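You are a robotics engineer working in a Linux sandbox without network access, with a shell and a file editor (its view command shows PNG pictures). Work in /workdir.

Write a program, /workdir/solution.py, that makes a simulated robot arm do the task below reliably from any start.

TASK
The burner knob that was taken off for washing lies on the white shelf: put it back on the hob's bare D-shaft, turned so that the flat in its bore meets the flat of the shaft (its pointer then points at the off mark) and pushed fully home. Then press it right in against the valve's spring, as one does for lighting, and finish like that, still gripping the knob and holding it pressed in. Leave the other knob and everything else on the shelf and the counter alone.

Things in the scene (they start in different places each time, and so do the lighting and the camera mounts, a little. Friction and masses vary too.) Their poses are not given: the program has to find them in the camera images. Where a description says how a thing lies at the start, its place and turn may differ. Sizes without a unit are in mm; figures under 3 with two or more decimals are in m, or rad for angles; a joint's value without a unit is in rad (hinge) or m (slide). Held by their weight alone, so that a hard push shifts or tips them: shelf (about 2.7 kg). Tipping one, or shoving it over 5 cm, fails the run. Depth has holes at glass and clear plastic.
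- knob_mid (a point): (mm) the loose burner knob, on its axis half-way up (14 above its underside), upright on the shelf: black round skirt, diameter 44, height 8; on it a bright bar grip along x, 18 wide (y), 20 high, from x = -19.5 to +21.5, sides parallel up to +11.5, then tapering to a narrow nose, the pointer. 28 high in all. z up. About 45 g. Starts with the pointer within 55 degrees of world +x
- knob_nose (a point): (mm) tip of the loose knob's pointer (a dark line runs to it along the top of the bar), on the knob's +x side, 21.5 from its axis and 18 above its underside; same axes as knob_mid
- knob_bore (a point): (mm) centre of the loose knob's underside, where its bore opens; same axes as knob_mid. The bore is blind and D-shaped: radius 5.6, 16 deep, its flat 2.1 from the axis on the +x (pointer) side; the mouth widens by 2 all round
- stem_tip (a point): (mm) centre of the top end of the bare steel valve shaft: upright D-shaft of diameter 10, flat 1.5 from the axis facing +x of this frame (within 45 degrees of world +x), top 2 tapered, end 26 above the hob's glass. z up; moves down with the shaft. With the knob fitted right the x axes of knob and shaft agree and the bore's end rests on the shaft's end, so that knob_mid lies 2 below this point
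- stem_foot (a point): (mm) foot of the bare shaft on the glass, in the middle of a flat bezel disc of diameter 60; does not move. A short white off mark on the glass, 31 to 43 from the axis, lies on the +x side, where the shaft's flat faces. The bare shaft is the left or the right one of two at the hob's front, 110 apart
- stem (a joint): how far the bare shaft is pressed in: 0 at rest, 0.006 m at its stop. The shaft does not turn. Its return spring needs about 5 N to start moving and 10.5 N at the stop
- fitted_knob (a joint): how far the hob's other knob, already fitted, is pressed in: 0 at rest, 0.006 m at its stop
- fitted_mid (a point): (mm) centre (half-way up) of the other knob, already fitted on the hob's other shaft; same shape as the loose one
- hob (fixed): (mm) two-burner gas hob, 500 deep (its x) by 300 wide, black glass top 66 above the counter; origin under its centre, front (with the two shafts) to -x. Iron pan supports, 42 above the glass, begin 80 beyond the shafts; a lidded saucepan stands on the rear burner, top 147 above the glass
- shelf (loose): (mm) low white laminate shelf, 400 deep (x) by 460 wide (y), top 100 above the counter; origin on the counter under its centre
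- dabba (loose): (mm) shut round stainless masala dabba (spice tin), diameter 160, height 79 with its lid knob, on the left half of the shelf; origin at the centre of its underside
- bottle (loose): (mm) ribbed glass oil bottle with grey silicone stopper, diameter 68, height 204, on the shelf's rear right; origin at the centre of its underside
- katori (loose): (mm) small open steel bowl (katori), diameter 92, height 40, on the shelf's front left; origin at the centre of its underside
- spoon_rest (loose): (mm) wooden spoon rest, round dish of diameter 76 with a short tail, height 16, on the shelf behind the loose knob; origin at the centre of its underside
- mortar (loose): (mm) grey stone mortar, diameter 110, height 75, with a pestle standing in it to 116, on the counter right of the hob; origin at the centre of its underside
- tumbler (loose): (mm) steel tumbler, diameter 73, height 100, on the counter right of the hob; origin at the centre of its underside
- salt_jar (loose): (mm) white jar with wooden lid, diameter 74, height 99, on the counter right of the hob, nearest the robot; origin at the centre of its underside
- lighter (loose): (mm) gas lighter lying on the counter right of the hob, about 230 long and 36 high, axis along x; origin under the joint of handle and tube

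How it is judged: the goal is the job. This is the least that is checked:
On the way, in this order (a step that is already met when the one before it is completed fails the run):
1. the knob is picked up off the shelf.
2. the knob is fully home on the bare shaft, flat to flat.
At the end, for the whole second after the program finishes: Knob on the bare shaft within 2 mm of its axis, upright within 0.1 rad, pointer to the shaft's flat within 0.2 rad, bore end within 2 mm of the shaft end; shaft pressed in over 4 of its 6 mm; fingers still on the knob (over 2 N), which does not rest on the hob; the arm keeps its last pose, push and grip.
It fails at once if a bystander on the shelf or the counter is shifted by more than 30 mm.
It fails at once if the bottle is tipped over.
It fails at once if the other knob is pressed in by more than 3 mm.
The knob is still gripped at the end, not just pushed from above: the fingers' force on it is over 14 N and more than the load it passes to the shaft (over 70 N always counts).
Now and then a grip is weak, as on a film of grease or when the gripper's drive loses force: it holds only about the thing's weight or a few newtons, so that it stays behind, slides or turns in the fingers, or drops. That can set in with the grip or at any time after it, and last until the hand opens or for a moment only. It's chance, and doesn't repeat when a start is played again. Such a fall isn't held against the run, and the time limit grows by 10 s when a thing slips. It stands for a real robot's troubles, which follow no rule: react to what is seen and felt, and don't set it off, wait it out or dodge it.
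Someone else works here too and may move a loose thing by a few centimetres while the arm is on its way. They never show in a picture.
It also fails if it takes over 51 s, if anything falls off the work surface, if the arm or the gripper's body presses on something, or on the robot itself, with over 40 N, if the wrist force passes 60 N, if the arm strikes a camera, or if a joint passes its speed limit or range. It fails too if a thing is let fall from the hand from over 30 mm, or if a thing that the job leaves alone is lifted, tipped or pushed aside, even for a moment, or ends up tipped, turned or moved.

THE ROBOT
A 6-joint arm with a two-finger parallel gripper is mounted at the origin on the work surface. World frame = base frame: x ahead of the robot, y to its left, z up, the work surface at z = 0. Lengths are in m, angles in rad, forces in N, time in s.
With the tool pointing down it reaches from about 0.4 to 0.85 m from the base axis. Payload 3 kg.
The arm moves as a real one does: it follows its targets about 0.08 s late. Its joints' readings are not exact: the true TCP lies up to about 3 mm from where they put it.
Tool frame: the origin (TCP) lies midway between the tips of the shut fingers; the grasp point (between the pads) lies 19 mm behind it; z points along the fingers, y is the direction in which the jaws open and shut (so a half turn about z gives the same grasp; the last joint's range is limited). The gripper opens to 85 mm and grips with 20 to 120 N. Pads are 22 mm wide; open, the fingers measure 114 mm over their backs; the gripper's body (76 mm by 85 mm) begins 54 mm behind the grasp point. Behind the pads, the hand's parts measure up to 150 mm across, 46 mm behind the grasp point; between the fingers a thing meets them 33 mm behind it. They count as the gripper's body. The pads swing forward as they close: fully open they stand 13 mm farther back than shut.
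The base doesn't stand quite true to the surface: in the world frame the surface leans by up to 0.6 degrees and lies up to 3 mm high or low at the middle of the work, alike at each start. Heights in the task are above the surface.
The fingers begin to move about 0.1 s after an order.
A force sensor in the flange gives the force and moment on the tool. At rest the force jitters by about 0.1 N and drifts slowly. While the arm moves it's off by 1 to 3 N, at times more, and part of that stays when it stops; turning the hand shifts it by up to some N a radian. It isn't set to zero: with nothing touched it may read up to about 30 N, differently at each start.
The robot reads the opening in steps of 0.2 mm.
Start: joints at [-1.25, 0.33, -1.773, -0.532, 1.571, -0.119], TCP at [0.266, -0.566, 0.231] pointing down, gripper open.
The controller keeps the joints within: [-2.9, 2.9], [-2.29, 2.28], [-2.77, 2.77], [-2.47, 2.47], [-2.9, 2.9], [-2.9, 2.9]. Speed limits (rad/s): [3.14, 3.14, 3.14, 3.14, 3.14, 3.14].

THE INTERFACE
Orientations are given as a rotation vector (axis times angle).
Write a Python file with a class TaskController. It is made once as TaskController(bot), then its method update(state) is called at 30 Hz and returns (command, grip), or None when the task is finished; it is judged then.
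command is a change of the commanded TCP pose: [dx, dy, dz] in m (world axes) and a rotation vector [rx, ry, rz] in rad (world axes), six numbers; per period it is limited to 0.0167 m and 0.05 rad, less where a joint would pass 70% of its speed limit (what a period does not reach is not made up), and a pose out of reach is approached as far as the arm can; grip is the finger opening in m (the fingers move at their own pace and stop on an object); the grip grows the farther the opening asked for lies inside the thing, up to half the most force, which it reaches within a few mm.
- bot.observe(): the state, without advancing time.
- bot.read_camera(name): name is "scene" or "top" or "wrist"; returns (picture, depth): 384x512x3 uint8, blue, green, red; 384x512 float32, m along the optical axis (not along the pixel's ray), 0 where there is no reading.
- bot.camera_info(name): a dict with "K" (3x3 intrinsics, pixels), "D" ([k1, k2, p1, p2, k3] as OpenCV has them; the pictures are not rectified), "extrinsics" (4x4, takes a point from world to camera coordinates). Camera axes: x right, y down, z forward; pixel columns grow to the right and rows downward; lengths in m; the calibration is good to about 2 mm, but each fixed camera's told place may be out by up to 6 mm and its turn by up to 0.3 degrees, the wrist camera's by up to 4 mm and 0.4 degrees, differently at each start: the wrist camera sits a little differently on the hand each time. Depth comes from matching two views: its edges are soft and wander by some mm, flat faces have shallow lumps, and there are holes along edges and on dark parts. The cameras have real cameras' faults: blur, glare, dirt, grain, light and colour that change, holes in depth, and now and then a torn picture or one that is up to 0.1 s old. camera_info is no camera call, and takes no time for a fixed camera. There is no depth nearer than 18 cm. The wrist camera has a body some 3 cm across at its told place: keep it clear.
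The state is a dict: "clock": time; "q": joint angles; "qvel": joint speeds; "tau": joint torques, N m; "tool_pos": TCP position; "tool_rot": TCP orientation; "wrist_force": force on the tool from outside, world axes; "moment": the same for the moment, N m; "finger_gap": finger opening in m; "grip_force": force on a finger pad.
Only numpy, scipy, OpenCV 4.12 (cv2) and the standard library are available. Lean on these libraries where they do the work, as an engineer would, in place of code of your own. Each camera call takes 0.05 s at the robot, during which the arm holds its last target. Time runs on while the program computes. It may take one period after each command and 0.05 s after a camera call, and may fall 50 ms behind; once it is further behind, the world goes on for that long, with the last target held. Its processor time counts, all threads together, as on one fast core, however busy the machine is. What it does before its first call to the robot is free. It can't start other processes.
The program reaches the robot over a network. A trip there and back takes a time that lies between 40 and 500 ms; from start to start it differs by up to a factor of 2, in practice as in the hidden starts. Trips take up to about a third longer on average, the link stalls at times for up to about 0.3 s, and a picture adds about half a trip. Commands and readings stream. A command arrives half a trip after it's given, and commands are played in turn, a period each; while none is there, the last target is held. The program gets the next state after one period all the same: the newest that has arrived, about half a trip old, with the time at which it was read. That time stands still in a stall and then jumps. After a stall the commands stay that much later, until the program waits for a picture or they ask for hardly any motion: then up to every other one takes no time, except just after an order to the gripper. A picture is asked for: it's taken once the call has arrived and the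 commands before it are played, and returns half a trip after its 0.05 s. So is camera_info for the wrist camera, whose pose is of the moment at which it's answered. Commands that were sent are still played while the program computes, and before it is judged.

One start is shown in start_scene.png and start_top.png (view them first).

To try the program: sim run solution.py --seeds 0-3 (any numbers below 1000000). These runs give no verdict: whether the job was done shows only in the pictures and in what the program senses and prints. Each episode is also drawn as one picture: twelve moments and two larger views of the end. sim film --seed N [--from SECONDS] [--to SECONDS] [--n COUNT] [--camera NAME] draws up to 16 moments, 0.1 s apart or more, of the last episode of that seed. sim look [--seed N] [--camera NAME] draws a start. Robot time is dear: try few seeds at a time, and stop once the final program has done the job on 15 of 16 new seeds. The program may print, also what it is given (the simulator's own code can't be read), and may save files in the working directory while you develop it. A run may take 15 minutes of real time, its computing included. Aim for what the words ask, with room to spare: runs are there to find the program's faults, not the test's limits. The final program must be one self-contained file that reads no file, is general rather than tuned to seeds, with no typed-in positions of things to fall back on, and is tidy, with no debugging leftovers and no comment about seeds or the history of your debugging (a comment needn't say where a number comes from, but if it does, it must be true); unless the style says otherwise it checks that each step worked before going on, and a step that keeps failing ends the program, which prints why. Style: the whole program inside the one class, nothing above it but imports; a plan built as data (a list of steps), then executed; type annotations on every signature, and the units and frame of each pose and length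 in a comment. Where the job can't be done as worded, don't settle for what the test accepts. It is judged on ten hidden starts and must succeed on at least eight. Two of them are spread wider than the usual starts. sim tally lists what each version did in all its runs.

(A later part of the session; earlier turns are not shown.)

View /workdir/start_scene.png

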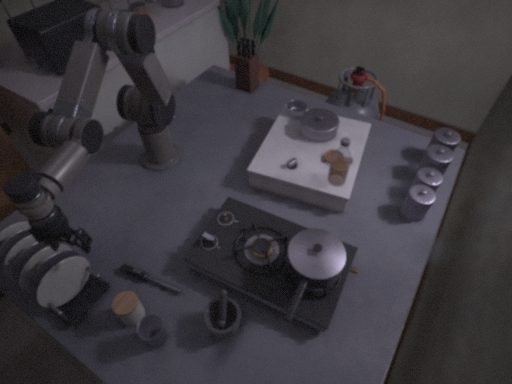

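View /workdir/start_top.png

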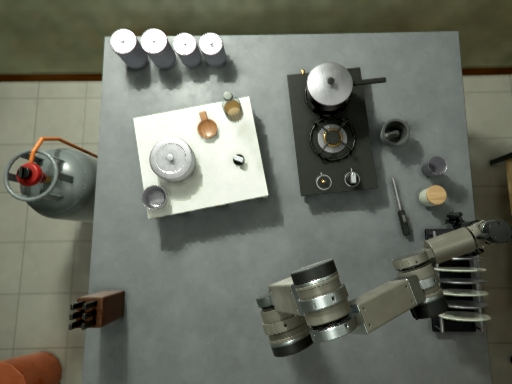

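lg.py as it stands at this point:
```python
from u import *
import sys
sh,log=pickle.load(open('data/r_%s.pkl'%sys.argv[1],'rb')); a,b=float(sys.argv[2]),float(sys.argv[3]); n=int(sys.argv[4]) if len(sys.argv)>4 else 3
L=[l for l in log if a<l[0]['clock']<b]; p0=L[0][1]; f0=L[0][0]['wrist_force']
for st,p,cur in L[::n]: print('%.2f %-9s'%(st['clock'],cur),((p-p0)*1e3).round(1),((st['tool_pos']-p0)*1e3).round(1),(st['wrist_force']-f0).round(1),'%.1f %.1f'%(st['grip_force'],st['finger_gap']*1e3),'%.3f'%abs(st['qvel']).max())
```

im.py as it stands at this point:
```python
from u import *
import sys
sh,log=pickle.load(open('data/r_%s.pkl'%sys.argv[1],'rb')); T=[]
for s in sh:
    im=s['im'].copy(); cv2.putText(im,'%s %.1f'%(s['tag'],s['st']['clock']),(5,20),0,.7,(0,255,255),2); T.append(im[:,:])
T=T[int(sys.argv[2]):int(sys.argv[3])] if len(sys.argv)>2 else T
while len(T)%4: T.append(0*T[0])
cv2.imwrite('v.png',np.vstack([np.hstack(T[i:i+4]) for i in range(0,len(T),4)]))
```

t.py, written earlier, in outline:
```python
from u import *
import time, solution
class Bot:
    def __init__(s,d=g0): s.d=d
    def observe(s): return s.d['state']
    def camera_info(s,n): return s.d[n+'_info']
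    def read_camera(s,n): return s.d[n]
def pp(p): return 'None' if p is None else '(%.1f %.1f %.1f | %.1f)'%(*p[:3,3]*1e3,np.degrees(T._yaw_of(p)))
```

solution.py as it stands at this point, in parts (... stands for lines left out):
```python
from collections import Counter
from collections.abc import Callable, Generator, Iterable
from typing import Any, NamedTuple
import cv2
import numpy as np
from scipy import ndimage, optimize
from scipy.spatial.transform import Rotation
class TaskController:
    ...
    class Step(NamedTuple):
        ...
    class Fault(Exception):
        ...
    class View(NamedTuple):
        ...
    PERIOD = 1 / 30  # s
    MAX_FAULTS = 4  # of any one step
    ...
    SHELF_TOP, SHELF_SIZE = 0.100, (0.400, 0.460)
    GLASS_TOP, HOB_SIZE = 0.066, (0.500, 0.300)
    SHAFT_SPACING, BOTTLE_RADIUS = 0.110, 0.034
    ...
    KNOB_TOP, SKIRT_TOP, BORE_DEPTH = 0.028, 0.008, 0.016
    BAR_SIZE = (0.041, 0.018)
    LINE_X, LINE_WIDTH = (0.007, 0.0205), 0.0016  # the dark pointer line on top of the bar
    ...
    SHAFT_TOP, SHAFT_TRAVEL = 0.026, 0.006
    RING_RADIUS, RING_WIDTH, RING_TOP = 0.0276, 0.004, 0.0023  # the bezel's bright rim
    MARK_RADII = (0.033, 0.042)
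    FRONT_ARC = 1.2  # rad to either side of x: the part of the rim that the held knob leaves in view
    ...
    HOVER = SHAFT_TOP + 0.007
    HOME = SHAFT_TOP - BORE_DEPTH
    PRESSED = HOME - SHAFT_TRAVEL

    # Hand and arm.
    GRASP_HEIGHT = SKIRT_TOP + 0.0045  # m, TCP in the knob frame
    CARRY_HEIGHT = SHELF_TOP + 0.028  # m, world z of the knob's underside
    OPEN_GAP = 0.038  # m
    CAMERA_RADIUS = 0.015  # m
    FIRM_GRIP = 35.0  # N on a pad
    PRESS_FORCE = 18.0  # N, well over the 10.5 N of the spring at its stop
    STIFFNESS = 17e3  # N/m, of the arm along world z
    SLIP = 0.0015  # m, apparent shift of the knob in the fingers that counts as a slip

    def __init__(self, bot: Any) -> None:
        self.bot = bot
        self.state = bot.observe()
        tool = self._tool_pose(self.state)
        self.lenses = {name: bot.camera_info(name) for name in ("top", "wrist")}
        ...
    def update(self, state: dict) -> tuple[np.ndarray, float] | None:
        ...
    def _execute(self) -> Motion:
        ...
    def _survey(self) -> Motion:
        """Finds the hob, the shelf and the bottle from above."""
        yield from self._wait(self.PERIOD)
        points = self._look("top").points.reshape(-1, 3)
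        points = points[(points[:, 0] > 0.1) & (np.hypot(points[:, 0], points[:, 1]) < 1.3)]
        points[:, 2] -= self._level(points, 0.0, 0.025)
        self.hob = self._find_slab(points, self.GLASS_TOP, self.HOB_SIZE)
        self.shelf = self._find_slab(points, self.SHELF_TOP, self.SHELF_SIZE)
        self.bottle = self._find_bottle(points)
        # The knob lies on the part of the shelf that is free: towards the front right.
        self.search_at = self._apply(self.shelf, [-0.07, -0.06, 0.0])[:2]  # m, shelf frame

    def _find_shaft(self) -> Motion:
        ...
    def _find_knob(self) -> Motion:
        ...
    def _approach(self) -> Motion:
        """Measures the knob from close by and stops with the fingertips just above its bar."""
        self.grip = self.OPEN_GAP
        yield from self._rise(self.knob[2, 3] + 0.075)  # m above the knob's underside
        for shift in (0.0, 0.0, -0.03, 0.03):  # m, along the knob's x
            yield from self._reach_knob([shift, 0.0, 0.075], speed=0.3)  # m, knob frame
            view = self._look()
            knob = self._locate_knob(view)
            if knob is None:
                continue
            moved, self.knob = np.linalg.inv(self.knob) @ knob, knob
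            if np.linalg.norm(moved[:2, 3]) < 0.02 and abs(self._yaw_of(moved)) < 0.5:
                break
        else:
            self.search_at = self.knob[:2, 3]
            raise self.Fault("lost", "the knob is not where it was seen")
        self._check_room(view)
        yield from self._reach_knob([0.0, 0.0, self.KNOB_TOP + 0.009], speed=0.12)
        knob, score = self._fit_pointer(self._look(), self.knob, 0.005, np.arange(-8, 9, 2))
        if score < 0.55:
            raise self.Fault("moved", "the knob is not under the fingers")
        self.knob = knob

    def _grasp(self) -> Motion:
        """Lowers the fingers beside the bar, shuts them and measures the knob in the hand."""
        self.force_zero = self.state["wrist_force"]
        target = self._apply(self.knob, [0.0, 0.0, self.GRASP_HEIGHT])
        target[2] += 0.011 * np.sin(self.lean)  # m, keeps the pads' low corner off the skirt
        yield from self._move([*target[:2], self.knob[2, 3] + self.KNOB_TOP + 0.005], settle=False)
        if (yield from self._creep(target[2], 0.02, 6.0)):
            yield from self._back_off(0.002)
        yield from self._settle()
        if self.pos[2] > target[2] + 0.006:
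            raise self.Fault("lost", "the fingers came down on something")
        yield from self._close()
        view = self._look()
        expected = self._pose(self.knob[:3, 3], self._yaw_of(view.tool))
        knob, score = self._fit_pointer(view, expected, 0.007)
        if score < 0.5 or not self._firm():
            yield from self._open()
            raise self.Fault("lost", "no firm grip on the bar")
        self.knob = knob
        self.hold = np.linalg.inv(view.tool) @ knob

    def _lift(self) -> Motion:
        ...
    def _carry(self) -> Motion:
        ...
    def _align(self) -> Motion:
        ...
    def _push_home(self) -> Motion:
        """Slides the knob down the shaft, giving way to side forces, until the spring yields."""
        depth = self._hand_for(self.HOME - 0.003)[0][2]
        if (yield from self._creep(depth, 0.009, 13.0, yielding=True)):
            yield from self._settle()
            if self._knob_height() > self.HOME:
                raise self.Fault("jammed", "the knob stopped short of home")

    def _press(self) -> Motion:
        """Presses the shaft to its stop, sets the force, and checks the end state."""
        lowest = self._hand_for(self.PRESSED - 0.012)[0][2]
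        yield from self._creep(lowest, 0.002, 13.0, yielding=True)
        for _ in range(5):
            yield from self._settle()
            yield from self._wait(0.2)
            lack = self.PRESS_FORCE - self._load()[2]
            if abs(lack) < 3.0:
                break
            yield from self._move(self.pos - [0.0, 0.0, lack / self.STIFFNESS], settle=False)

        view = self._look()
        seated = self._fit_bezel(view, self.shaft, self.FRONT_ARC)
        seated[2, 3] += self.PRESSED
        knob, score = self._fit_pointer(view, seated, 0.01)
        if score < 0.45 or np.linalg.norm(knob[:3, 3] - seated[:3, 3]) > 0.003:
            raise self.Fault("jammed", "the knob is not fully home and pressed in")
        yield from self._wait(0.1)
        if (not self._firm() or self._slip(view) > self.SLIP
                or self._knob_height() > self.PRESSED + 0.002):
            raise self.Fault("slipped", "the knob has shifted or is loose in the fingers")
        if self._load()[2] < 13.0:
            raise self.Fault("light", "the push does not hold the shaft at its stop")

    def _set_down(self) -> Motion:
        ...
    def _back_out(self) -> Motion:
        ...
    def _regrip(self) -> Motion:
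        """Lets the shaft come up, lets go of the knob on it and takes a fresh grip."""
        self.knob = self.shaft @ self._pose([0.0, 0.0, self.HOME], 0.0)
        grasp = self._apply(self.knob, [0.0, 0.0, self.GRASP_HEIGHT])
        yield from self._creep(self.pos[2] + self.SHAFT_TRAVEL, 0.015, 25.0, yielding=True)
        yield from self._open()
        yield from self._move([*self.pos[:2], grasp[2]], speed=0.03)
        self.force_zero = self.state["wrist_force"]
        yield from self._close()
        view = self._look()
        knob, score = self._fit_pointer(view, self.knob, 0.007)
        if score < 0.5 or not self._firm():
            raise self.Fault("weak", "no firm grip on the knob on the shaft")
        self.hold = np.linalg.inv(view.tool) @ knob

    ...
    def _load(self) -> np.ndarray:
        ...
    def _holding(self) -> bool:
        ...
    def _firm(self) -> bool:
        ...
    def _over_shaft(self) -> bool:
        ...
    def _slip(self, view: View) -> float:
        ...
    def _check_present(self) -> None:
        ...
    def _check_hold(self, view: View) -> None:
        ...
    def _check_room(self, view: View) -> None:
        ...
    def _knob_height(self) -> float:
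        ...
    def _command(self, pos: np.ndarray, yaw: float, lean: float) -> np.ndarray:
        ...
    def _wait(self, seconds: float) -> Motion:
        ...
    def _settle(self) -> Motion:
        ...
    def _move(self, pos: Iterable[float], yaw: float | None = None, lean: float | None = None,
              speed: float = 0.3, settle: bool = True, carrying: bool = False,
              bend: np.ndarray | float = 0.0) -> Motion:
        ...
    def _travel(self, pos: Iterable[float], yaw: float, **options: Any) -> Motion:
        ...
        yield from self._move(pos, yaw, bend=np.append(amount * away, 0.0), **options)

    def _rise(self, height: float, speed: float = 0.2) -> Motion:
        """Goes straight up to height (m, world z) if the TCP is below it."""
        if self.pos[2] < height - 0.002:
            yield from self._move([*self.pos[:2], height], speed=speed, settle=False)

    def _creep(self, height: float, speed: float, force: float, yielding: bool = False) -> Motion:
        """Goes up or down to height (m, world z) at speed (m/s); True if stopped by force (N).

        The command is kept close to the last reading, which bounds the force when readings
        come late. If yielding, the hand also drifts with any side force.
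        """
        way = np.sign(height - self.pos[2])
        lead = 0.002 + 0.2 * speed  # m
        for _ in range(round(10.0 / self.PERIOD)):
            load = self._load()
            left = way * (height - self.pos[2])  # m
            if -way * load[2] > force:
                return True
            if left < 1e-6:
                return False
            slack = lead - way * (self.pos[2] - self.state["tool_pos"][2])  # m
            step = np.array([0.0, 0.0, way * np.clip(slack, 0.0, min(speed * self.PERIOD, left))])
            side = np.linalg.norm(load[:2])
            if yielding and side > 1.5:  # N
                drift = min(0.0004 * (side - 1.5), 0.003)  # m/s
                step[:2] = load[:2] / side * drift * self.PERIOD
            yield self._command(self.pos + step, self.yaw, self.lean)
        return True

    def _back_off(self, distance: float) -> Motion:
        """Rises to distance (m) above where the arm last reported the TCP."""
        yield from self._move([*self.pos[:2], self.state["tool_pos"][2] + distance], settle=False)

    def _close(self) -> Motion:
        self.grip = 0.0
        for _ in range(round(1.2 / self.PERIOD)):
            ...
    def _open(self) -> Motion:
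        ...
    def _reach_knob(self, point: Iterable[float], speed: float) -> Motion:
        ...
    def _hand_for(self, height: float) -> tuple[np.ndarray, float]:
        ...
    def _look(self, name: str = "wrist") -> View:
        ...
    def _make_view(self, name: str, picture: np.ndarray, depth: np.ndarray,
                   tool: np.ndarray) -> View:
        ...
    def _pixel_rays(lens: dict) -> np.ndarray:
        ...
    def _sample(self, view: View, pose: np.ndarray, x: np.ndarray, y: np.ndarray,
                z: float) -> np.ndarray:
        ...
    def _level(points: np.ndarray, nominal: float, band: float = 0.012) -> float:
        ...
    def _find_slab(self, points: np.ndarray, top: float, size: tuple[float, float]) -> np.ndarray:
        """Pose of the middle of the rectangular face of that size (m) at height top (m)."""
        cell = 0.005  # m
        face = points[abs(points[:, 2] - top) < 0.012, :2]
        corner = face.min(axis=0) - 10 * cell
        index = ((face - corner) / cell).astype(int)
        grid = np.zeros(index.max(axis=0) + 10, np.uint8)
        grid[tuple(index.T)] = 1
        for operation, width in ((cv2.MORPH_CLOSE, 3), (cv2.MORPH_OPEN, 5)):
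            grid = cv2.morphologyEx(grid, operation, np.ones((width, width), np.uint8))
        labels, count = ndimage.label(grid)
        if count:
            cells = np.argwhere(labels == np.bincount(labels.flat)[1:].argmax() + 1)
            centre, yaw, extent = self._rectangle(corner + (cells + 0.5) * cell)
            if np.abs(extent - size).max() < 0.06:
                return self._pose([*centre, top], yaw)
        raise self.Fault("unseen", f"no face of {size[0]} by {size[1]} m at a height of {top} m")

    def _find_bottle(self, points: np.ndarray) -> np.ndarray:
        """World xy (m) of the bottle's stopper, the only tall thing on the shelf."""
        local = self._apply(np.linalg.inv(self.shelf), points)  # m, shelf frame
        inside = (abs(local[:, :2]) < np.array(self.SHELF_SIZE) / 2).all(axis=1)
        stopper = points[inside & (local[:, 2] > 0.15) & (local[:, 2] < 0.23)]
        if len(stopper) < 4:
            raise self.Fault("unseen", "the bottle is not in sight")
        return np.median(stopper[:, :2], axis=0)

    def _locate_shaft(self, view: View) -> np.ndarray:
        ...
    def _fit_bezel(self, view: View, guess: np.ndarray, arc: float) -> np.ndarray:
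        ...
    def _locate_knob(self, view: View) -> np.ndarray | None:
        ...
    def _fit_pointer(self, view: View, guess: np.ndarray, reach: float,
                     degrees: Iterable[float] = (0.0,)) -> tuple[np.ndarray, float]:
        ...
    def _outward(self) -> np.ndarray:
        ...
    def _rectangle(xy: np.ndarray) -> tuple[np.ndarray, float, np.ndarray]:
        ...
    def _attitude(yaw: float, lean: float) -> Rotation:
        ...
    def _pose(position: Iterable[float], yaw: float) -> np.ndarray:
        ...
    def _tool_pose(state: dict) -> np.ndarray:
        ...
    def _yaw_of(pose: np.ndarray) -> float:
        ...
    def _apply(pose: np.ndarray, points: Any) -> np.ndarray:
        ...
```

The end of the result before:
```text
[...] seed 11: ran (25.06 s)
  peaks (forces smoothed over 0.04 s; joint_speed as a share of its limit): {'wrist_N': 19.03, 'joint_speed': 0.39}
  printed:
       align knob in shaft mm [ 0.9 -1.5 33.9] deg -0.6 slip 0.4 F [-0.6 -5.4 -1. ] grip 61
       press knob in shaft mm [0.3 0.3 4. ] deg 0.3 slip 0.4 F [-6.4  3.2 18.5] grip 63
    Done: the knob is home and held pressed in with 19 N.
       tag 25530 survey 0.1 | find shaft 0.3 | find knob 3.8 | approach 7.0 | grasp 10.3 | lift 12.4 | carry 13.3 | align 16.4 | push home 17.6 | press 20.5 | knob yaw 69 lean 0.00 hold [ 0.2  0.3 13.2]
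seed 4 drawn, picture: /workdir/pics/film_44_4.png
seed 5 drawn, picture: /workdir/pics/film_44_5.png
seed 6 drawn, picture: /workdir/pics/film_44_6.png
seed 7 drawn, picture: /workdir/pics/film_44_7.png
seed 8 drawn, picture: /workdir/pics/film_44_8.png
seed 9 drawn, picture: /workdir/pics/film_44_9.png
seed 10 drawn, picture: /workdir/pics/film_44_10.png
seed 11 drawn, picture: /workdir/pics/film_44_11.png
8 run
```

```bash
cd /workdir; python3 lg.py 22030 15 28 4;python3 lg.py 22030 28 66 40; python3 im.py 22030 6 14; python3 - <<'E'
from t import *
sh,log=pickle.load(open('data/r_23969.pkl','rb'))
im=[np.hstack([s['im'],hmap(cloud(s['dp'],g0['top_info'])[...,2],s['dp']>0,-.01,.2)]) for s in sh[:2]]
cv2.imwrite('v1.png',np.vstack(im))
E
```

View /workdir/v.png

View /workdir/v1.png

```text
15.02 align     [0. 0. 0.] [ 1.2 -0.1  1.6] [0. 0. 0.] 60.2 16.4 0.011
15.38 align     [-0.5  0.4 -0.2] [ 0.3 -0.2  0.7] [-0.2  0.1  0.2] 60.2 16.4 0.004
15.52 push home [-0.7  0.5 -0.9] [-0.1 -0.1  0.5] [-0.2  0.5 -0. ] 21.6 17.3 0.017
15.65 push home [-0.7  0.5 -2.1] [-0.5 -0.   0.2] [-0.4  0.1  0.2] 64.9 16.2 0.030
15.78 push home [-0.7  0.5 -3.3] [-0.5 -0.  -1. ] [-0.   0.1 -0. ] 64.9 16.2 0.034
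15.92 push home [-0.7  0.5 -4.5] [-0.5 -0.  -2.2] [-0.2  0.4 -0.1] 64.9 16.2 0.035
16.05 push home [-0.7  0.5 -5.7] [-0.5 -0.  -3.4] [-0.7  0.1  0.7] 64.9 16.2 0.033
16.18 push home [-0.7  0.5 -6.9] [-0.5 -0.  -4.6] [-0.2  0.4  0.2] 64.9 16.2 0.035
16.32 push home [-0.7  0.5 -8.1] [-0.5 -0.  -5.8] [-0.3  0.4 -0.4] 64.9 16.2 0.035
16.45 push home [-0.7  0.5 -9.3] [-0.5 -0.  -7. ] [0.1 0.1 0.1] 64.9 16.2 0.032
16.58 push home [ -0.7   0.5 -10.5] [-0.5 -0.  -8.2] [-0.8  0.4  0.3] 64.9 16.2 0.033
16.72 push home [ -0.7   0.5 -11.7] [-0.5 -0.  -9.4] [-0.6  0.6  0.1] 65.0 16.2 0.032
16.85 push home [ -0.7   0.5 -12.9] [ -0.6  -0.  -10.7] [-0.8  0.7  0.3] 65.0 16.2 0.032
16.98 push home [ -0.7   0.5 -14.1] [ -0.6  -0.  -11.9] [-0.9  1.2  0.5] 65.1 16.2 0.031
17.12 push home [ -0.7   0.5 -15.3] [ -0.6   0.  -13.1] [-1.1  1.6  0.1] 65.1 16.2 0.029
17.25 push home [ -0.7   0.5 -16.5] [ -0.6  -0.  -14.2] [-1.1  2.   0.6] 65.1 16.2 0.031
17.38 push home [ -0.8   0.6 -17.7] [ -0.6   0.  -15.4] [-1.2  1.9  0.3] 65.1 16.2 0.032
17.52 push home [ -0.8   0.6 -18.9] [ -0.6   0.  -16.6] [-1.2  1.9 -0.2] 65.1 16.2 0.034
17.65 push home [ -0.8   0.7 -20.1] [ -0.6   0.  -17.8] [-0.9  2.   0.1] 65.1 16.2 0.032
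17.78 push home [ -0.8   0.7 -21.3] [ -0.6   0.  -19. ] [-0.8  2.2 -0. ] 65.1 16.2 0.033
17.92 push home [ -0.9   0.7 -22.5] [ -0.7   0.  -20.2] [-0.7  2.5  0. ] 65.1 16.2 0.033
18.05 push home [ -0.9   0.8 -23.7] [ -0.5   0.  -21.2] [-3.   2.3  5.6] 65.7 16.2 0.031
18.18 push home [ -1.    0.9 -24.9] [ -0.5   0.  -22.3] [-3.3  1.8  6.2] 65.8 16.2 0.031
18.32 push home [ -1.2   0.9 -26.1] [ -0.5   0.  -23.4] [-3.2  2.   7.3] 65.9 16.2 0.035
18.45 press     [ -1.3   1.  -26.4] [ -0.5   0.  -24.5] [-3.4  1.5  8.3] 66.0 16.2 0.035
18.58 press     [ -1.4   1.  -26.7] [ -0.6   0.  -25.1] [-2.8  1.7  9. ] 66.1 16.2 0.010
18.72 press     [ -1.5   1.1 -27. ] [ -0.6   0.  -25.3] [-2.1  1.6  8.9] 66.1 16.2 0.011
18.85 press     [ -1.5   1.1 -27.2] [ -0.6   0.  -25.5] [-1.3  1.3  9.1] 66.1 16.2 0.010
18.98 press     [ -1.6   1.1 -27.5] [ -0.6   0.  -25.7] [-1.2  1.   9.1] 66.1 16.2 0.010
19.12 press     [ -1.6   1.1 -27.8] [ -0.6   0.  -25.9] [-1.3  0.9  9. ] 66.2 16.2 0.009
19.25 press     [ -1.6   1.1 -28. ] [ -0.6   0.  -26.2] [-1.1  0.8  9.7] 66.2 16.2 0.008
19.38 press     [ -1.6   1.1 -28.3] [ -0.6   0.  -26.4] [-1.3  0.9  9.5] 66.2 16.2 0.008
19.52 press     [ -1.6   1.2 -28.6] [ -0.6   0.  -26.7] [-1.5  1.1  9.4] 66.3 16.2 0.009
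19.65 press     [ -1.6   1.2 -28.8] [ -0.6   0.  -26.9] [-2.3  1.3 11. ] 66.4 16.2 0.008
19.78 press     [ -1.7   1.2 -29. ] [ -0.5   0.  -27. ] [-5.   1.9 15.1] 66.9 16.2 0.011
19.92 press     [ -1.7   1.2 -29. ] [ -0.4  -0.  -27. ] [-6.8  2.6 18.2] 67.3 16.2 0.004
20.28 press     [ -1.7   1.2 -29. ] [ -0.4  -0.  -27. ] [-6.4  2.3 18.2] 67.3 16.2 0.002
20.42 regrip    [ -1.8   1.2 -28. ] [ -0.4  -0.  -27. ] [-6.7  2.6 18.2] 67.3 16.2 0.003
20.55 regrip    [ -2.1   1.3 -26. ] [ -0.4  -0.  -27. ] [-6.6  2.3 17.9] 67.3 16.2 0.003
20.68 regrip    [ -2.4   1.4 -24. ] [ -0.4  -0.  -27. ] [-6.8  2.5 18.4] 67.3 16.2 0.006
20.82 regrip    [ -2.6   1.5 -23. ] [ -0.6   0.  -25.7] [0.4 1.7 9.2] 66.2 16.2 0.052
20.95 regrip    [ -2.6   1.5 -23. ] [ -0.9   0.1 -24.1] [1.2 0.2 7.5] 66.0 16.2 0.019
21.08 regrip    [ -2.6   1.5 -23. ] [ -2.3   0.4 -25.1] [-0.3  0.3 -0.3] 0.0 30.5 0.041
21.22 regrip    [ -2.6   1.5 -23.5] [ -2.5   0.4 -24. ] [-0.4  0.   0.3] 0.0 38.0 0.025
21.35 regrip    [ -2.6   1.5 -24. ] [ -2.4   1.  -23.3] [-0.5  0.3  0.3] 0.0 38.0 0.010
21.48 regrip    [ -2.6   1.5 -24. ] [ -2.4   1.3 -23.3] [-0.4  0.6  0.2] 0.0 38.0 0.001
21.62 regrip    [ -2.6   1.5 -24. ] [ -2.3   1.4 -23.3] [-0.5 -0.1  0. ] 0.0 38.0 0.005
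21.75 regrip    [ -2.6   1.5 -24. ] [ -2.4   1.4 -23.3] [-0.4  0.1  0.2] 0.0 23.4 0.003
21.88 regrip    [ -2.6   1.5 -24. ] [ -2.3   1.3 -23.2] [ 0.5 -5.8  4.5] 61.0 16.4 0.002
22.26 regrip    [ -2.6   1.5 -22.5] [ -2.3   1.3 -23.2] [ 0.8 -2.2  0.2] 1.6 18.3 0.002
22.39 regrip    [ -2.5   1.4 -20.5] [ -2.3   1.3 -23. ] [ 0.1 -2.  -0.4] 1.4 18.3 0.029
22.52 regrip    [ -2.5   1.4 -18.5] [ -2.6   1.4 -21.4] [ 0.7 -2.9  0. ] 2.3 18.3 0.065
22.66 regrip    [ -2.5   1.3 -18. ] [ -3.2   1.5 -19.7] [ 0.8 -1.7 -0.3] 1.7 18.5 0.060
22.79 regrip    [ -2.5   1.3 -18. ] [ -3.6   1.6 -18.5] [ 0.2 -0.7  0.3] 0.8 18.7 0.011
22.93 regrip    [ -2.5   1.3 -18. ] [ -3.7   1.6 -18.5] [ 0.2  0.6 -0.2] 0.0 37.2 0.004
23.06 regrip    [ -2.5   1.3 -20.1] [ -3.8   1.6 -18.5] [-0.4  0.6 -0.2] 0.0 38.0 0.001
23.19 regrip    [ -2.5   1.3 -23.4] [ -3.8   1.6 -18.5] [-0.1  0.7 -0. ] 0.0 38.0 0.002
23.32 regrip    [ -2.5   1.3 -24. ] [ -2.9   1.5 -19.8] [-0.1  0.1 -0.5] 0.0 38.0 0.126
23.46 regrip    [ -2.5   1.3 -24. ] [ -2.3   1.4 -22.1] [-0.8  0.5 -0.2] 0.0 38.0 0.032
23.59 regrip    [ -2.5   1.3 -24. ] [ -2.3   1.4 -22.8] [-0.5  0.4  0. ] 0.0 38.0 0.010
23.73 regrip    [ -2.5   1.3 -24. ] [ -2.3   1.4 -23.2] [-0.5  0.2  0.4] 0.0 38.0 0.005
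23.86 regrip    [ -2.5   1.3 -24. ] [ -2.3   1.3 -23.3] [-0.2  0.7 -0.4] 0.0 37.4 0.004
23.99 regrip    [ -2.5   1.3 -24. ] [ -2.3   1.3 -23.4] [0.8 0.3 0. ] 0.9 18.5 0.043
24.12 regrip    [ -2.5   1.3 -24. ] [ -2.1   1.2 -23.1] [-0.8 -3.6  4.2] 61.1 16.4 0.003
24.49 push home [ -2.5   1.2 -25.2] [ -2.1   1.2 -23.1] [-0.7 -3.5  4.1] 61.1 16.4 0.001
24.62 push home [ -2.5   1.1 -26.1] [ -1.9   1.2 -23.8] [-1.5 -2.4  5.4] 61.1 16.4 0.031
24.76 press     [ -2.6   1.  -26.4] [ -1.8   1.2 -24.9] [-3.1 -1.6  6.4] 61.2 16.4 0.022
24.89 press     [ -2.7   0.9 -26.7] [ -1.7   1.2 -25.2] [-3.3 -1.8  6.1] 61.3 16.4 0.009
25.02 press     [ -2.8   0.8 -26.9] [ -1.6   1.2 -25.4] [-3.6 -2.3  7. ] 61.3 16.4 0.011
25.16 press     [ -2.9   0.7 -27.2] [ -1.5   1.1 -25.5] [-4.4 -2.8  7. ] 61.3 16.4 0.006
25.29 press     [ -3.1   0.6 -27.5] [ -1.4   1.1 -25.6] [-4.8 -3.1  7.5] 61.3 16.4 0.026
25.43 press     [ -3.3   0.4 -27.7] [ -1.3   1.1 -25.7] [-6.  -3.5  7.4] 61.3 16.4 0.007
25.56 press     [ -3.5   0.2 -28. ] [ -1.2   1.  -25.9] [-8.  -3.6  7.8] 61.3 16.4 0.011
25.69 press     [ -3.9   0.1 -28.3] [ -1.1   1.  -25.9] [-10.5  -4.2   7.7] 61.4 16.4 0.008
25.82 press     [ -4.3  -0.1 -28.3] [ -1.   1. -26.] [-13.1  -4.2   8.1] 61.4 16.4 0.017
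25.96 press     [ -4.6  -0.3 -28.4] [ -1.1   1.  -26. ] [-7.7 -5.3  7.6] 61.4 16.4 0.010
26.09 press     [ -4.9  -0.6 -28.4] [ -1.2   1.  -25.9] [-5.1 -5.4  7.7] 61.4 16.4 0.010
26.23 press     [ -5.   -0.8 -28.4] [ -1.3   1.1 -25.9] [-3.  -5.1  7.6] 61.4 16.4 0.006
26.36 press     [ -5.1  -1.  -28.4] [ -1.4   1.1 -25.9] [-1.3 -4.7  7.5] 61.4 16.4 0.002
26.49 press     [ -5.1  -1.2 -28.4] [ -1.5   1.1 -26. ] [-1.2 -4.8  7.3] 61.4 16.4 0.003
26.62 press     [ -5.2  -1.4 -28.4] [ -1.5   1.1 -26. ] [-1.  -4.1  7.6] 61.4 16.4 0.004
26.76 press     [ -5.2  -1.6 -28.4] [ -1.5   1.1 -26. ] [-0.5 -4.3  7.1] 61.4 16.4 0.002
26.89 press     [ -5.2  -1.8 -28.4] [ -1.5   1.  -26. ] [-0.6 -0.4  7.6] 61.4 16.4 0.017
27.02 press     [ -5.2  -1.8 -28.4] [ -1.5   0.8 -26. ] [-0.3  1.5  7.6] 61.4 16.4 0.003
27.16 press     [ -5.2  -1.8 -28.4] [ -1.5   0.8 -26. ] [-0.5  2.   7.1] 61.4 16.4 0.003
27.29 press     [ -5.2  -1.8 -28.4] [ -1.5   0.8 -26. ] [-0.7  1.6  7.3] 61.4 16.4 0.002
27.43 press     [ -5.2  -1.8 -28.4] [ -1.5   0.8 -26. ] [-0.6  1.6  7.3] 61.4 16.4 0.001
27.56 press     [ -5.2  -1.8 -28.4] [ -1.5   0.8 -26. ] [-0.3  1.9  7.5] 61.4 16.4 0.004
27.69 press     [ -5.2  -1.8 -28.4] [ -1.5   0.8 -26. ] [-0.3  1.5  7.7] 61.4 16.4 0.002
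27.82 press     [ -5.2  -1.8 -28.4] [ -1.5   0.8 -26. ] [-0.5  1.8  7.3] 61.4 16.4 0.002
27.96 press     [ -5.2  -1.8 -28.4] [ -1.5   0.8 -26. ] [-0.6  1.6  7.3] 61.4 16.4 0.002
28.02 press     [0. 0. 0.] [3.7 2.6 2.4] [0. 0. 0.] 61.4 16.4 0.003
29.36 press     [-0.  0.  0.] [3.7 2.6 2.4] [-0.2 -0.   0.2] 61.4 16.4 0.001
30.69 press     [-0.  0.  0.] [3.7 2.6 2.4] [-0.   0.   0.2] 61.4 16.4 0.002
32.02 press     [-0.  0.  0.] [3.7 2.6 2.4] [-0.1  0.1  0.5] 61.4 16.4 0.002
33.36 press     [-0.  0.  0.] [3.7 2.6 2.4] [ 0.1  0.2 -0.1] 61.4 16.4 0.003
34.69 press     [-0.  0.  0.] [3.7 2.6 2.4] [0.3 0.2 0.2] 61.4 16.4 0.003
36.02 press     [-0.  0.  0.] [3.7 2.6 2.4] [-0.   0.3  0.2] 61.4 16.4 0.004
37.36 press     [-0.   0.  -0.6] [4.  2.5 2.7] [-4.1 -1.4 -0.2] 61.4 16.4 0.003
38.69 press     [-0.   0.  -1.2] [3.9 2.5 1.9] [-0.8 -2.2  0.5] 61.5 16.4 0.003
40.02 press     [-0.   0.  -1.2] [3.9 2.5 1.9] [-0.5 -2.   0.7] 61.5 16.4 0.002
41.36 press     [-0.   0.  -1.8] [3.9 2.5 1.3] [-3.  -1.8  0.6] 61.5 16.4 0.003
42.69 press     [-0.   0.  -2.4] [4.  2.5 0.8] [-4.5 -2.2  1.1] 61.6 16.4 0.002
44.02 press     [-0.   0.  -2.7] [4.  2.5 0.8] [-4.9 -1.9  1.2] 61.6 16.4 0.004
45.60 press     [-0.3 -0.2 -3. ] [3.9 2.5 0.3] [-1.7 -2.6  1.9] 61.7 16.4 0.001
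46.93 press     [-0.4 -0.3 -3. ] [3.6 2.6 0.1] [ 0.  -1.4  2. ] 61.7 16.4 0.004
48.27 press     [-0.4 -0.3 -3. ] [3.6 2.6 0.1] [ 0.  -1.7  1.7] 61.7 16.4 0.002
49.60 press     [-0.4 -0.3 -3. ] [3.6 2.6 0.1] [ 0.1 -1.4  1.6] 61.7 16.4 0.003
50.93 press     [-0.4 -0.3 -3. ] [3.6 2.6 0.1] [-0.1 -1.4  1.8] 61.7 16.4 0.003
52.27 press     [-0.4 -0.3 -3. ] [3.6 2.6 0.1] [-0.  -1.5  1.9] 61.7 16.4 0.005
53.60 press     [-0.4 -0.3 -3. ] [3.6 2.6 0.1] [-0.1 -1.6  1.7] 61.7 16.4 0.003
54.93 press     [-0.4 -0.3 -3. ] [3.6 2.6 0.1] [ 0.4 -1.5  1.8] 61.7 16.4 0.003
56.27 press     [-0.4 -0.3 -3.2] [3.6 2.6 0.1] [-0.3 -1.9  1.8] 61.7 16.4 0.002
57.60 press     [-0.4 -0.3 -3.5] [ 3.7  2.5 -0.1] [-1.3 -1.5  1.9] 61.7 16.4 0.004
58.93 press     [-0.4 -0.3 -4. ] [ 3.8  2.5 -0.5] [-2.2 -1.1  2.3] 61.7 16.4 0.002
60.27 press     [-0.4 -0.3 -4.5] [ 3.9  2.5 -0.7] [-2.8 -0.9  2.1] 61.7 16.4 0.028
61.60 press     [-0.4 -0.3 -4.5] [ 4.   2.5 -0.8] [-5.4 -1.7  5.7] 62.1 16.4 0.002
62.93 press     [-0.4 -0.3 -4.8] [ 4.   2.5 -0.8] [-5.1 -1.2  5.8] 62.1 16.4 0.002
```

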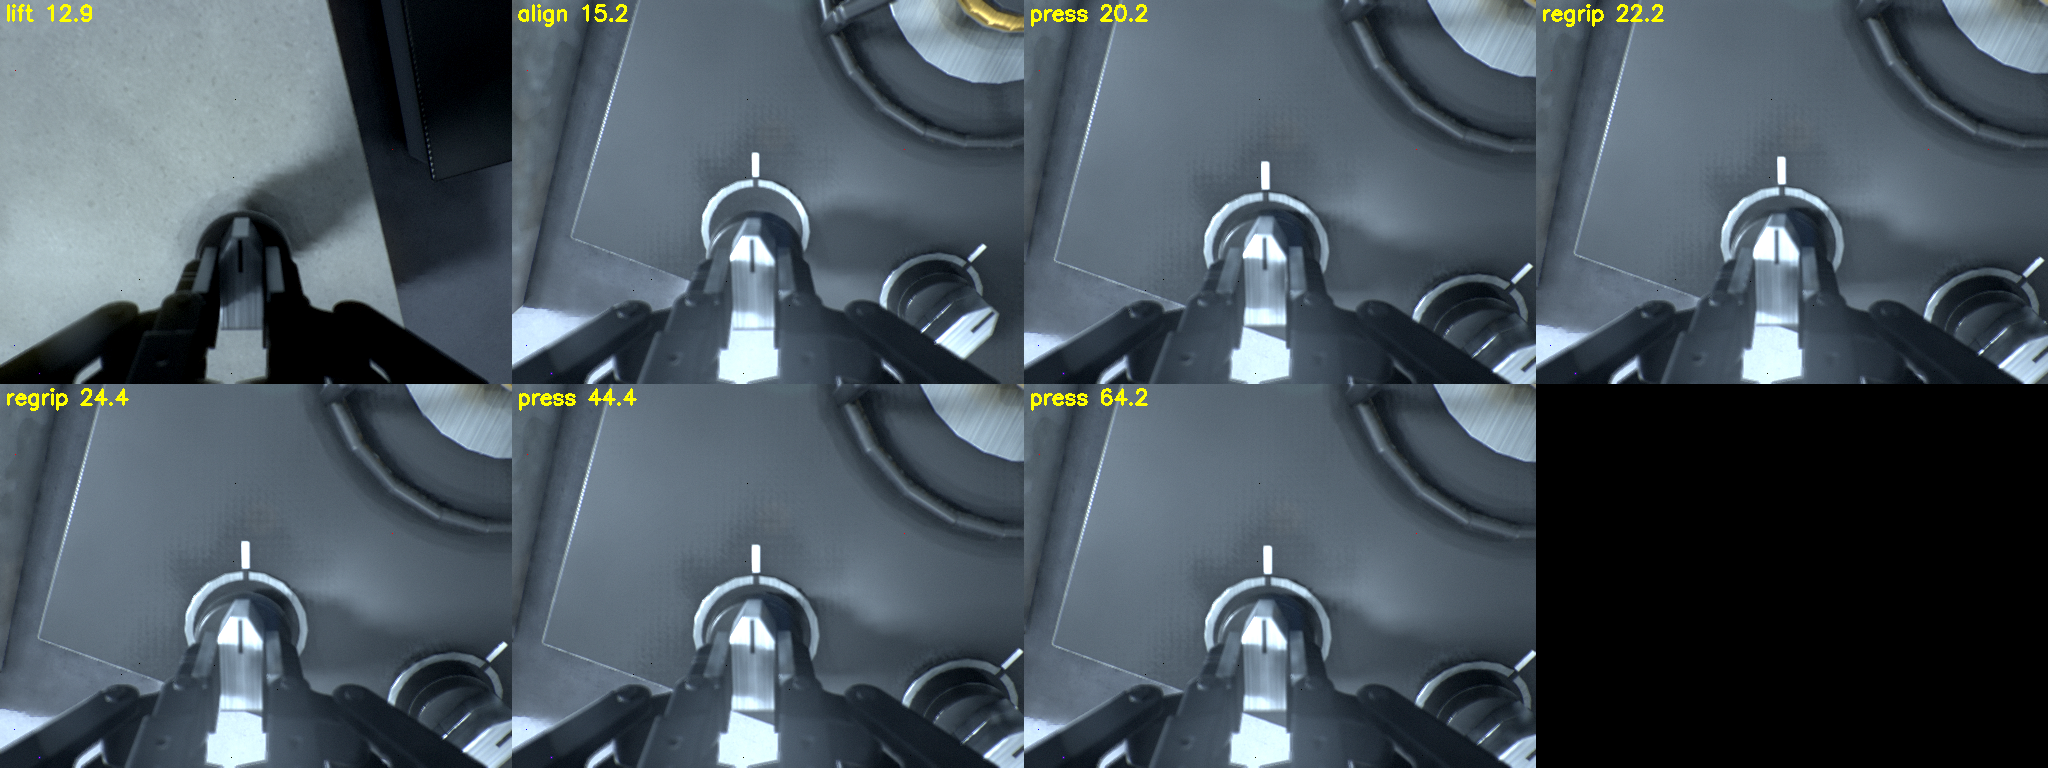

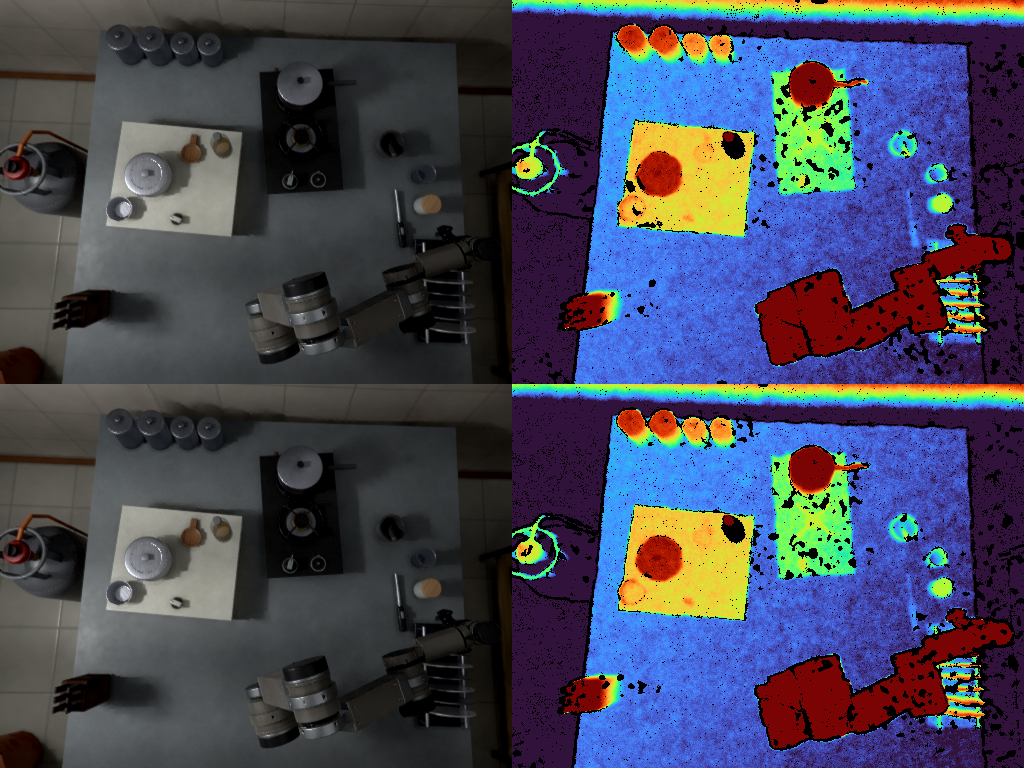

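```bash
cd /workdir; python3 - <<'E'
s=open('solution.py').read()
def rep(a,b):
    global s
    assert s.count(a)==1,(s.count(a),a); s=s.replace(a,b)
a=s.index('    def _creep('); b=s.index("    def _back_off")
s=s[:a]+'''    def _creep(self, height: float, speed: float, force: float, yielding: bool = False) -> Motion:
        """Goes up or down to height (m, world z) at speed (m/s); True if stopped by force (N).

        It pauses while no fresh readings arrive. If yielding, the hand also drifts with any
        side force, but never far from the reading, since friction can hold the joints still.
        """
        way = np.sign(height - self.pos[2])
        clock, stale = None, 0
        while (left := way * (height - self.pos[2])) > 1e-6:  # m
            load = self._load()
            if -way * load[2] > force:
                return True
            stale = stale + 1 if self.state["clock"] == clock else 0
            clock = self.state["clock"]
            step = np.zeros(3)  # m, world
            if stale < 2:
                step[2] = way * min(speed * self.PERIOD, left)
                side = np.linalg.norm(load[:2])
                lead = (self.pos - self.state["tool_pos"])[:2] @ load[:2]  # m along it, times N
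                if yielding and side > 2.0 and lead < 0.0015 * side:
                    drift = min(0.0004 * (side - 2.0), 0.003)  # m/s
                    step[:2] = load[:2] / side * drift * self.PERIOD
            yield self._command(self.pos + step, self.yaw, self.lean)
        return False

'''+s[b:]
a=s.index('        yield from self._creep(lowest'); b=s.index("        view = self._look()\n        seated")
s=s[:a]+'''        yield from self._creep(lowest, 0.0025, self.PRESS_FORCE)
        yield from self._settle()
'''+s[b:]
rep('''    PRESS_FORCE = 18.0  # N, well over the 10.5 N of the spring at its stop
    STIFFNESS = 17e3  # N/m, of the arm along world z
''','''    PRESS_FORCE = 14.0  # N, well over the 10.5 N of the spring at its stop
''')
rep("if self._load()[2] < 13.0:","if self._load()[2] < self.PRESS_FORCE:")
rep("0.009, 13.0, yielding","0.009, self.PRESS_FORCE, yielding")
rep("stop, sets the force, and checks","stop and checks")
rep('''        grasp = self._apply(self.knob, [0.0, 0.0, self.GRASP_HEIGHT])
        yield from self._creep(self.pos[2] + self.SHAFT_TRAVEL, 0.015, 25.0, yielding=True)
        yield from self._open()
        yield from self._move([*self.pos[:2], grasp[2]], speed=0.03)
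''','''        if self._load()[2] > 2.0:  # N
            yield from self._creep(self.pos[2] + self.SHAFT_TRAVEL + 0.002, 0.015, 25.0)
            yield from self._settle()
        yield from self._open()
        yield from self._move(*self._hand_for(self.HOME), speed=0.03)
''')
rep('''        if score < 0.5 or not self._firm():
            raise self.Fault("weak"''','''        if score < 0.5 or not self._firm():
            self.force_zero = self.state["wrist_force"]
            raise self.Fault("weak"''') if 0 else None
a=s.index('        face = points[abs(points[:, 2] - top)'); b=s.index("        labels, count = ndimage.label(grid)")
s=s[:a]+'''        corner = points[:, :2].min(axis=0)
        index = ((points[:, :2] - corner) / cell).astype(int)
        seen, grid = np.zeros((2, *(index.max(axis=0) + 1)), bool)
        seen[tuple(index.T)] = True
        grid[tuple(index[abs(points[:, 2] - top) < 0.012].T)] = True
        # A hole in the depth counts as whatever is seen nearest to it.
        nearest = ndimage.distance_transform_edt(~seen, return_indices=True)[1]
        grid = ndimage.binary_opening(grid[tuple(nearest)], np.ones((5, 5)))
'''+s[b:]
open('solution.py','w').write(s)
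E
cat > t2.py <<'E'
from t import *
L=[pickle.load(open(f,'rb')) for f in sorted(glob.glob('data/g*'))]
for f in glob.glob('data/r_23969*'):
    for s in pickle.load(open(f,'rb'))[0][:2]:
        d=dict(L[10]); d['top']=(s['im'],s['dp']); L.append(d)
orig=T._rectangle
def rect(xy):
    r=orig(xy); print(r[2].round(3),end=' '); return r
T._rectangle=staticmethod(rect)
for d in L:
    k=T(Bot(d)); t=time.time()
    try: list(k._survey()); print(pp(k.hob),pp(k.shelf),'%.2f'%(time.time()-t))
    except Exception as e: print(e)
E
python3 t2.py
```

```text
[0.504 0.301] [0.402 0.472] (719.0 -89.0 66.0 | 8.1) (543.0 434.1 100.0 | 14.8) 0.13
[0.494 0.3  ] [0.409 0.523] ('unseen', 'no face of 0.4 by 0.46 m at a height of 0.1 m')
[0.5   0.297] [0.418 0.457] (733.4 -109.7 66.0 | -7.7) (578.6 334.7 100.0 | -4.2) 0.13
[0.495 0.302] [0.395 0.414] (721.7 -170.5 66.0 | -2.3) (645.5 300.3 100.0 | -18.4) 0.13
[0.493 0.298] [0.395 0.46 ] (738.6 -188.4 66.0 | -1.7) (559.5 314.2 100.0 | -15.4) 0.14
[0.501 0.303] [0.404 0.452] (710.3 -123.3 66.0 | -8.1) (549.8 361.3 100.0 | 10.9) 0.14
[0.395 0.295] ('unseen', 'no face of 0.5 by 0.3 m at a height of 0.066 m')
[0.5   0.302] [0.424 0.461] (724.7 -94.1 66.0 | -7.4) (522.2 445.4 100.0 | 27.6) 0.13
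[0.499 0.3  ] [0.402 0.465] (750.1 -130.1 66.0 | -7.5) (576.5 450.6 100.0 | 11.6) 0.13
[0.497 0.297] [0.394 0.462] (731.4 -183.7 66.0 | -7.3) (573.5 332.8 100.0 | -19.4) 0.14
[0.496 0.3  ] [0.397 0.449] (703.3 -98.2 66.0 | 4.1) (493.2 369.7 100.0 | -2.7) 0.14
[0.502 0.298] [0.41  0.455] (722.9 -177.7 66.0 | -2.0) (535.4 353.0 100.0 | -4.9) 0.14
[0.505 0.3  ] [0.398 0.456] (736.0 -103.2 66.0 | -4.1) (596.2 335.8 100.0 | -3.7) 0.14
[0.504 0.302] [0.4   0.453] (760.7 -184.3 66.0 | 3.6) (513.2 338.9 100.0 | 11.9) 0.14
[0.496 0.297] [0.404 0.461] (760.2 -189.1 66.0 | -5.3) (634.5 337.5 100.0 | -16.2) 0.14
[0.491 0.297] [0.4  0.44] (677.8 -154.4 66.0 | -8.5) (483.0 453.8 100.0 | 10.8) 0.13
[0.501 0.303] [0.399 0.463] (700.6 -87.2 66.0 | -5.3) (505.7 377.9 100.0 | 14.0) 0.13
[0.497 0.3  ] [0.403 0.459] (758.7 -97.8 66.0 | -3.6) (547.6 482.7 100.0 | -7.0) 0.14
[0.489 0.298] [0.398 0.452] (702.9 -98.7 66.0 | 4.3) (493.1 368.7 100.0 | -2.7) 0.14
[0.485 0.299] [0.402 0.454] (702.1 -99.3 66.0 | 4.5) (497.3 370.7 100.0 | -3.0) 0.14
```

```bash
cd /workdir; python3 - <<'E'
s=open('solution.py').read()
a=s.index('        cell = 0.005  # m'); b=s.index("    def _find_bottle")
s=s[:a]+'''        cell, cells = 0.005, 520  # m; the grid is centred on the robot's base
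        index = tuple((points[:, :2] / cell + cells / 2).astype(int).T)
        # The face votes for a place, anything lower against; holes and taller things abstain.
        votes = np.zeros((cells, cells), np.float32)
        votes[index] = np.select([points[:, 2] < top - 0.02, points[:, 2] < top + 0.012], [-1, 1])
        box = (round(size[1] / cell), round(size[0] / cell))
        best, best_score = None, 0.25
        for degrees in np.arange(-45.0, 45.0, 2.0):
            turn = cv2.getRotationMatrix2D((cells / 2 - 0.5, cells / 2 - 0.5), -degrees, 1.0)
            turned = cv2.warpAffine(votes, turn, votes.shape)
            _, score, _, (column, row) = cv2.minMaxLoc(cv2.blur(turned, box))
            if score > best_score:
                centre = self._pose([(row - cells / 2) * cell, (column - cells / 2) * cell, top], 0)
                best, best_score = self._pose(np.zeros(3), np.radians(degrees)) @ centre, score
        if best is None:
            raise self.Fault("unseen", f"no face of {size[0]} by {size[1]} m at height {top} m")
        return best

'''+s[b:]
s=s.replace("np.hypot(points[:, 0], points[:, 1]) < 1.3)]","np.hypot(points[:, 0], points[:, 1]) < 1.25)]  # m")
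open('solution.py','w').write(s)
E
python3 t2.py
```

```text
(721.1 -87.8 66.0 | 7.0) (551.8 435.4 100.0 | 17.0) 0.27
(751.3 -169.7 66.0 | 7.0) (547.1 475.3 100.0 | 13.0) 0.24
(741.5 -112.4 66.0 | -9.0) (571.9 341.5 100.0 | -5.0) 0.23
(726.9 -173.3 66.0 | -3.0) (662.6 327.1 100.0 | -19.0) 0.23
(745.9 -194.3 66.0 | -3.0) (562.1 320.4 100.0 | -15.0) 0.25
(720.3 -123.7 66.0 | -7.0) (549.6 365.5 100.0 | 9.0) 0.24
(708.0 -167.7 66.0 | 1.0) (523.4 384.2 100.0 | 1.0) 0.25
(728.9 -94.5 66.0 | -7.0) (515.4 442.2 100.0 | 27.0) 0.23
(753.8 -137.9 66.0 | -7.0) (583.1 452.8 100.0 | 13.0) 0.22
(742.8 -186.9 66.0 | -7.0) (575.7 335.9 100.0 | -19.0) 0.20
(711.3 -98.4 66.0 | 5.0) (495.3 374.6 100.0 | -3.0) 0.21
(726.7 -178.3 66.0 | -3.0) (533.4 359.9 100.0 | -5.0) 0.22
(738.7 -104.8 66.0 | -5.0) (598.6 339.1 100.0 | -3.0) 0.20
(764.0 -184.1 66.0 | 5.0) (518.6 345.3 100.0 | 11.0) 0.22
(762.0 -194.3 66.0 | -7.0) (638.3 343.4 100.0 | -17.0) 0.20
(688.5 -159.7 66.0 | -9.0) (484.0 471.0 100.0 | 11.0) 0.20
(704.7 -91.8 66.0 | -5.0) (509.1 379.7 100.0 | 15.0) 0.22
(765.5 -105.2 66.0 | -3.0) (549.0 491.8 100.0 | -7.0) 0.20
(711.3 -98.4 66.0 | 5.0) (495.3 374.6 100.0 | -3.0) 0.21
(711.3 -98.4 66.0 | 5.0) (495.3 374.6 100.0 | -3.0) 0.21
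```

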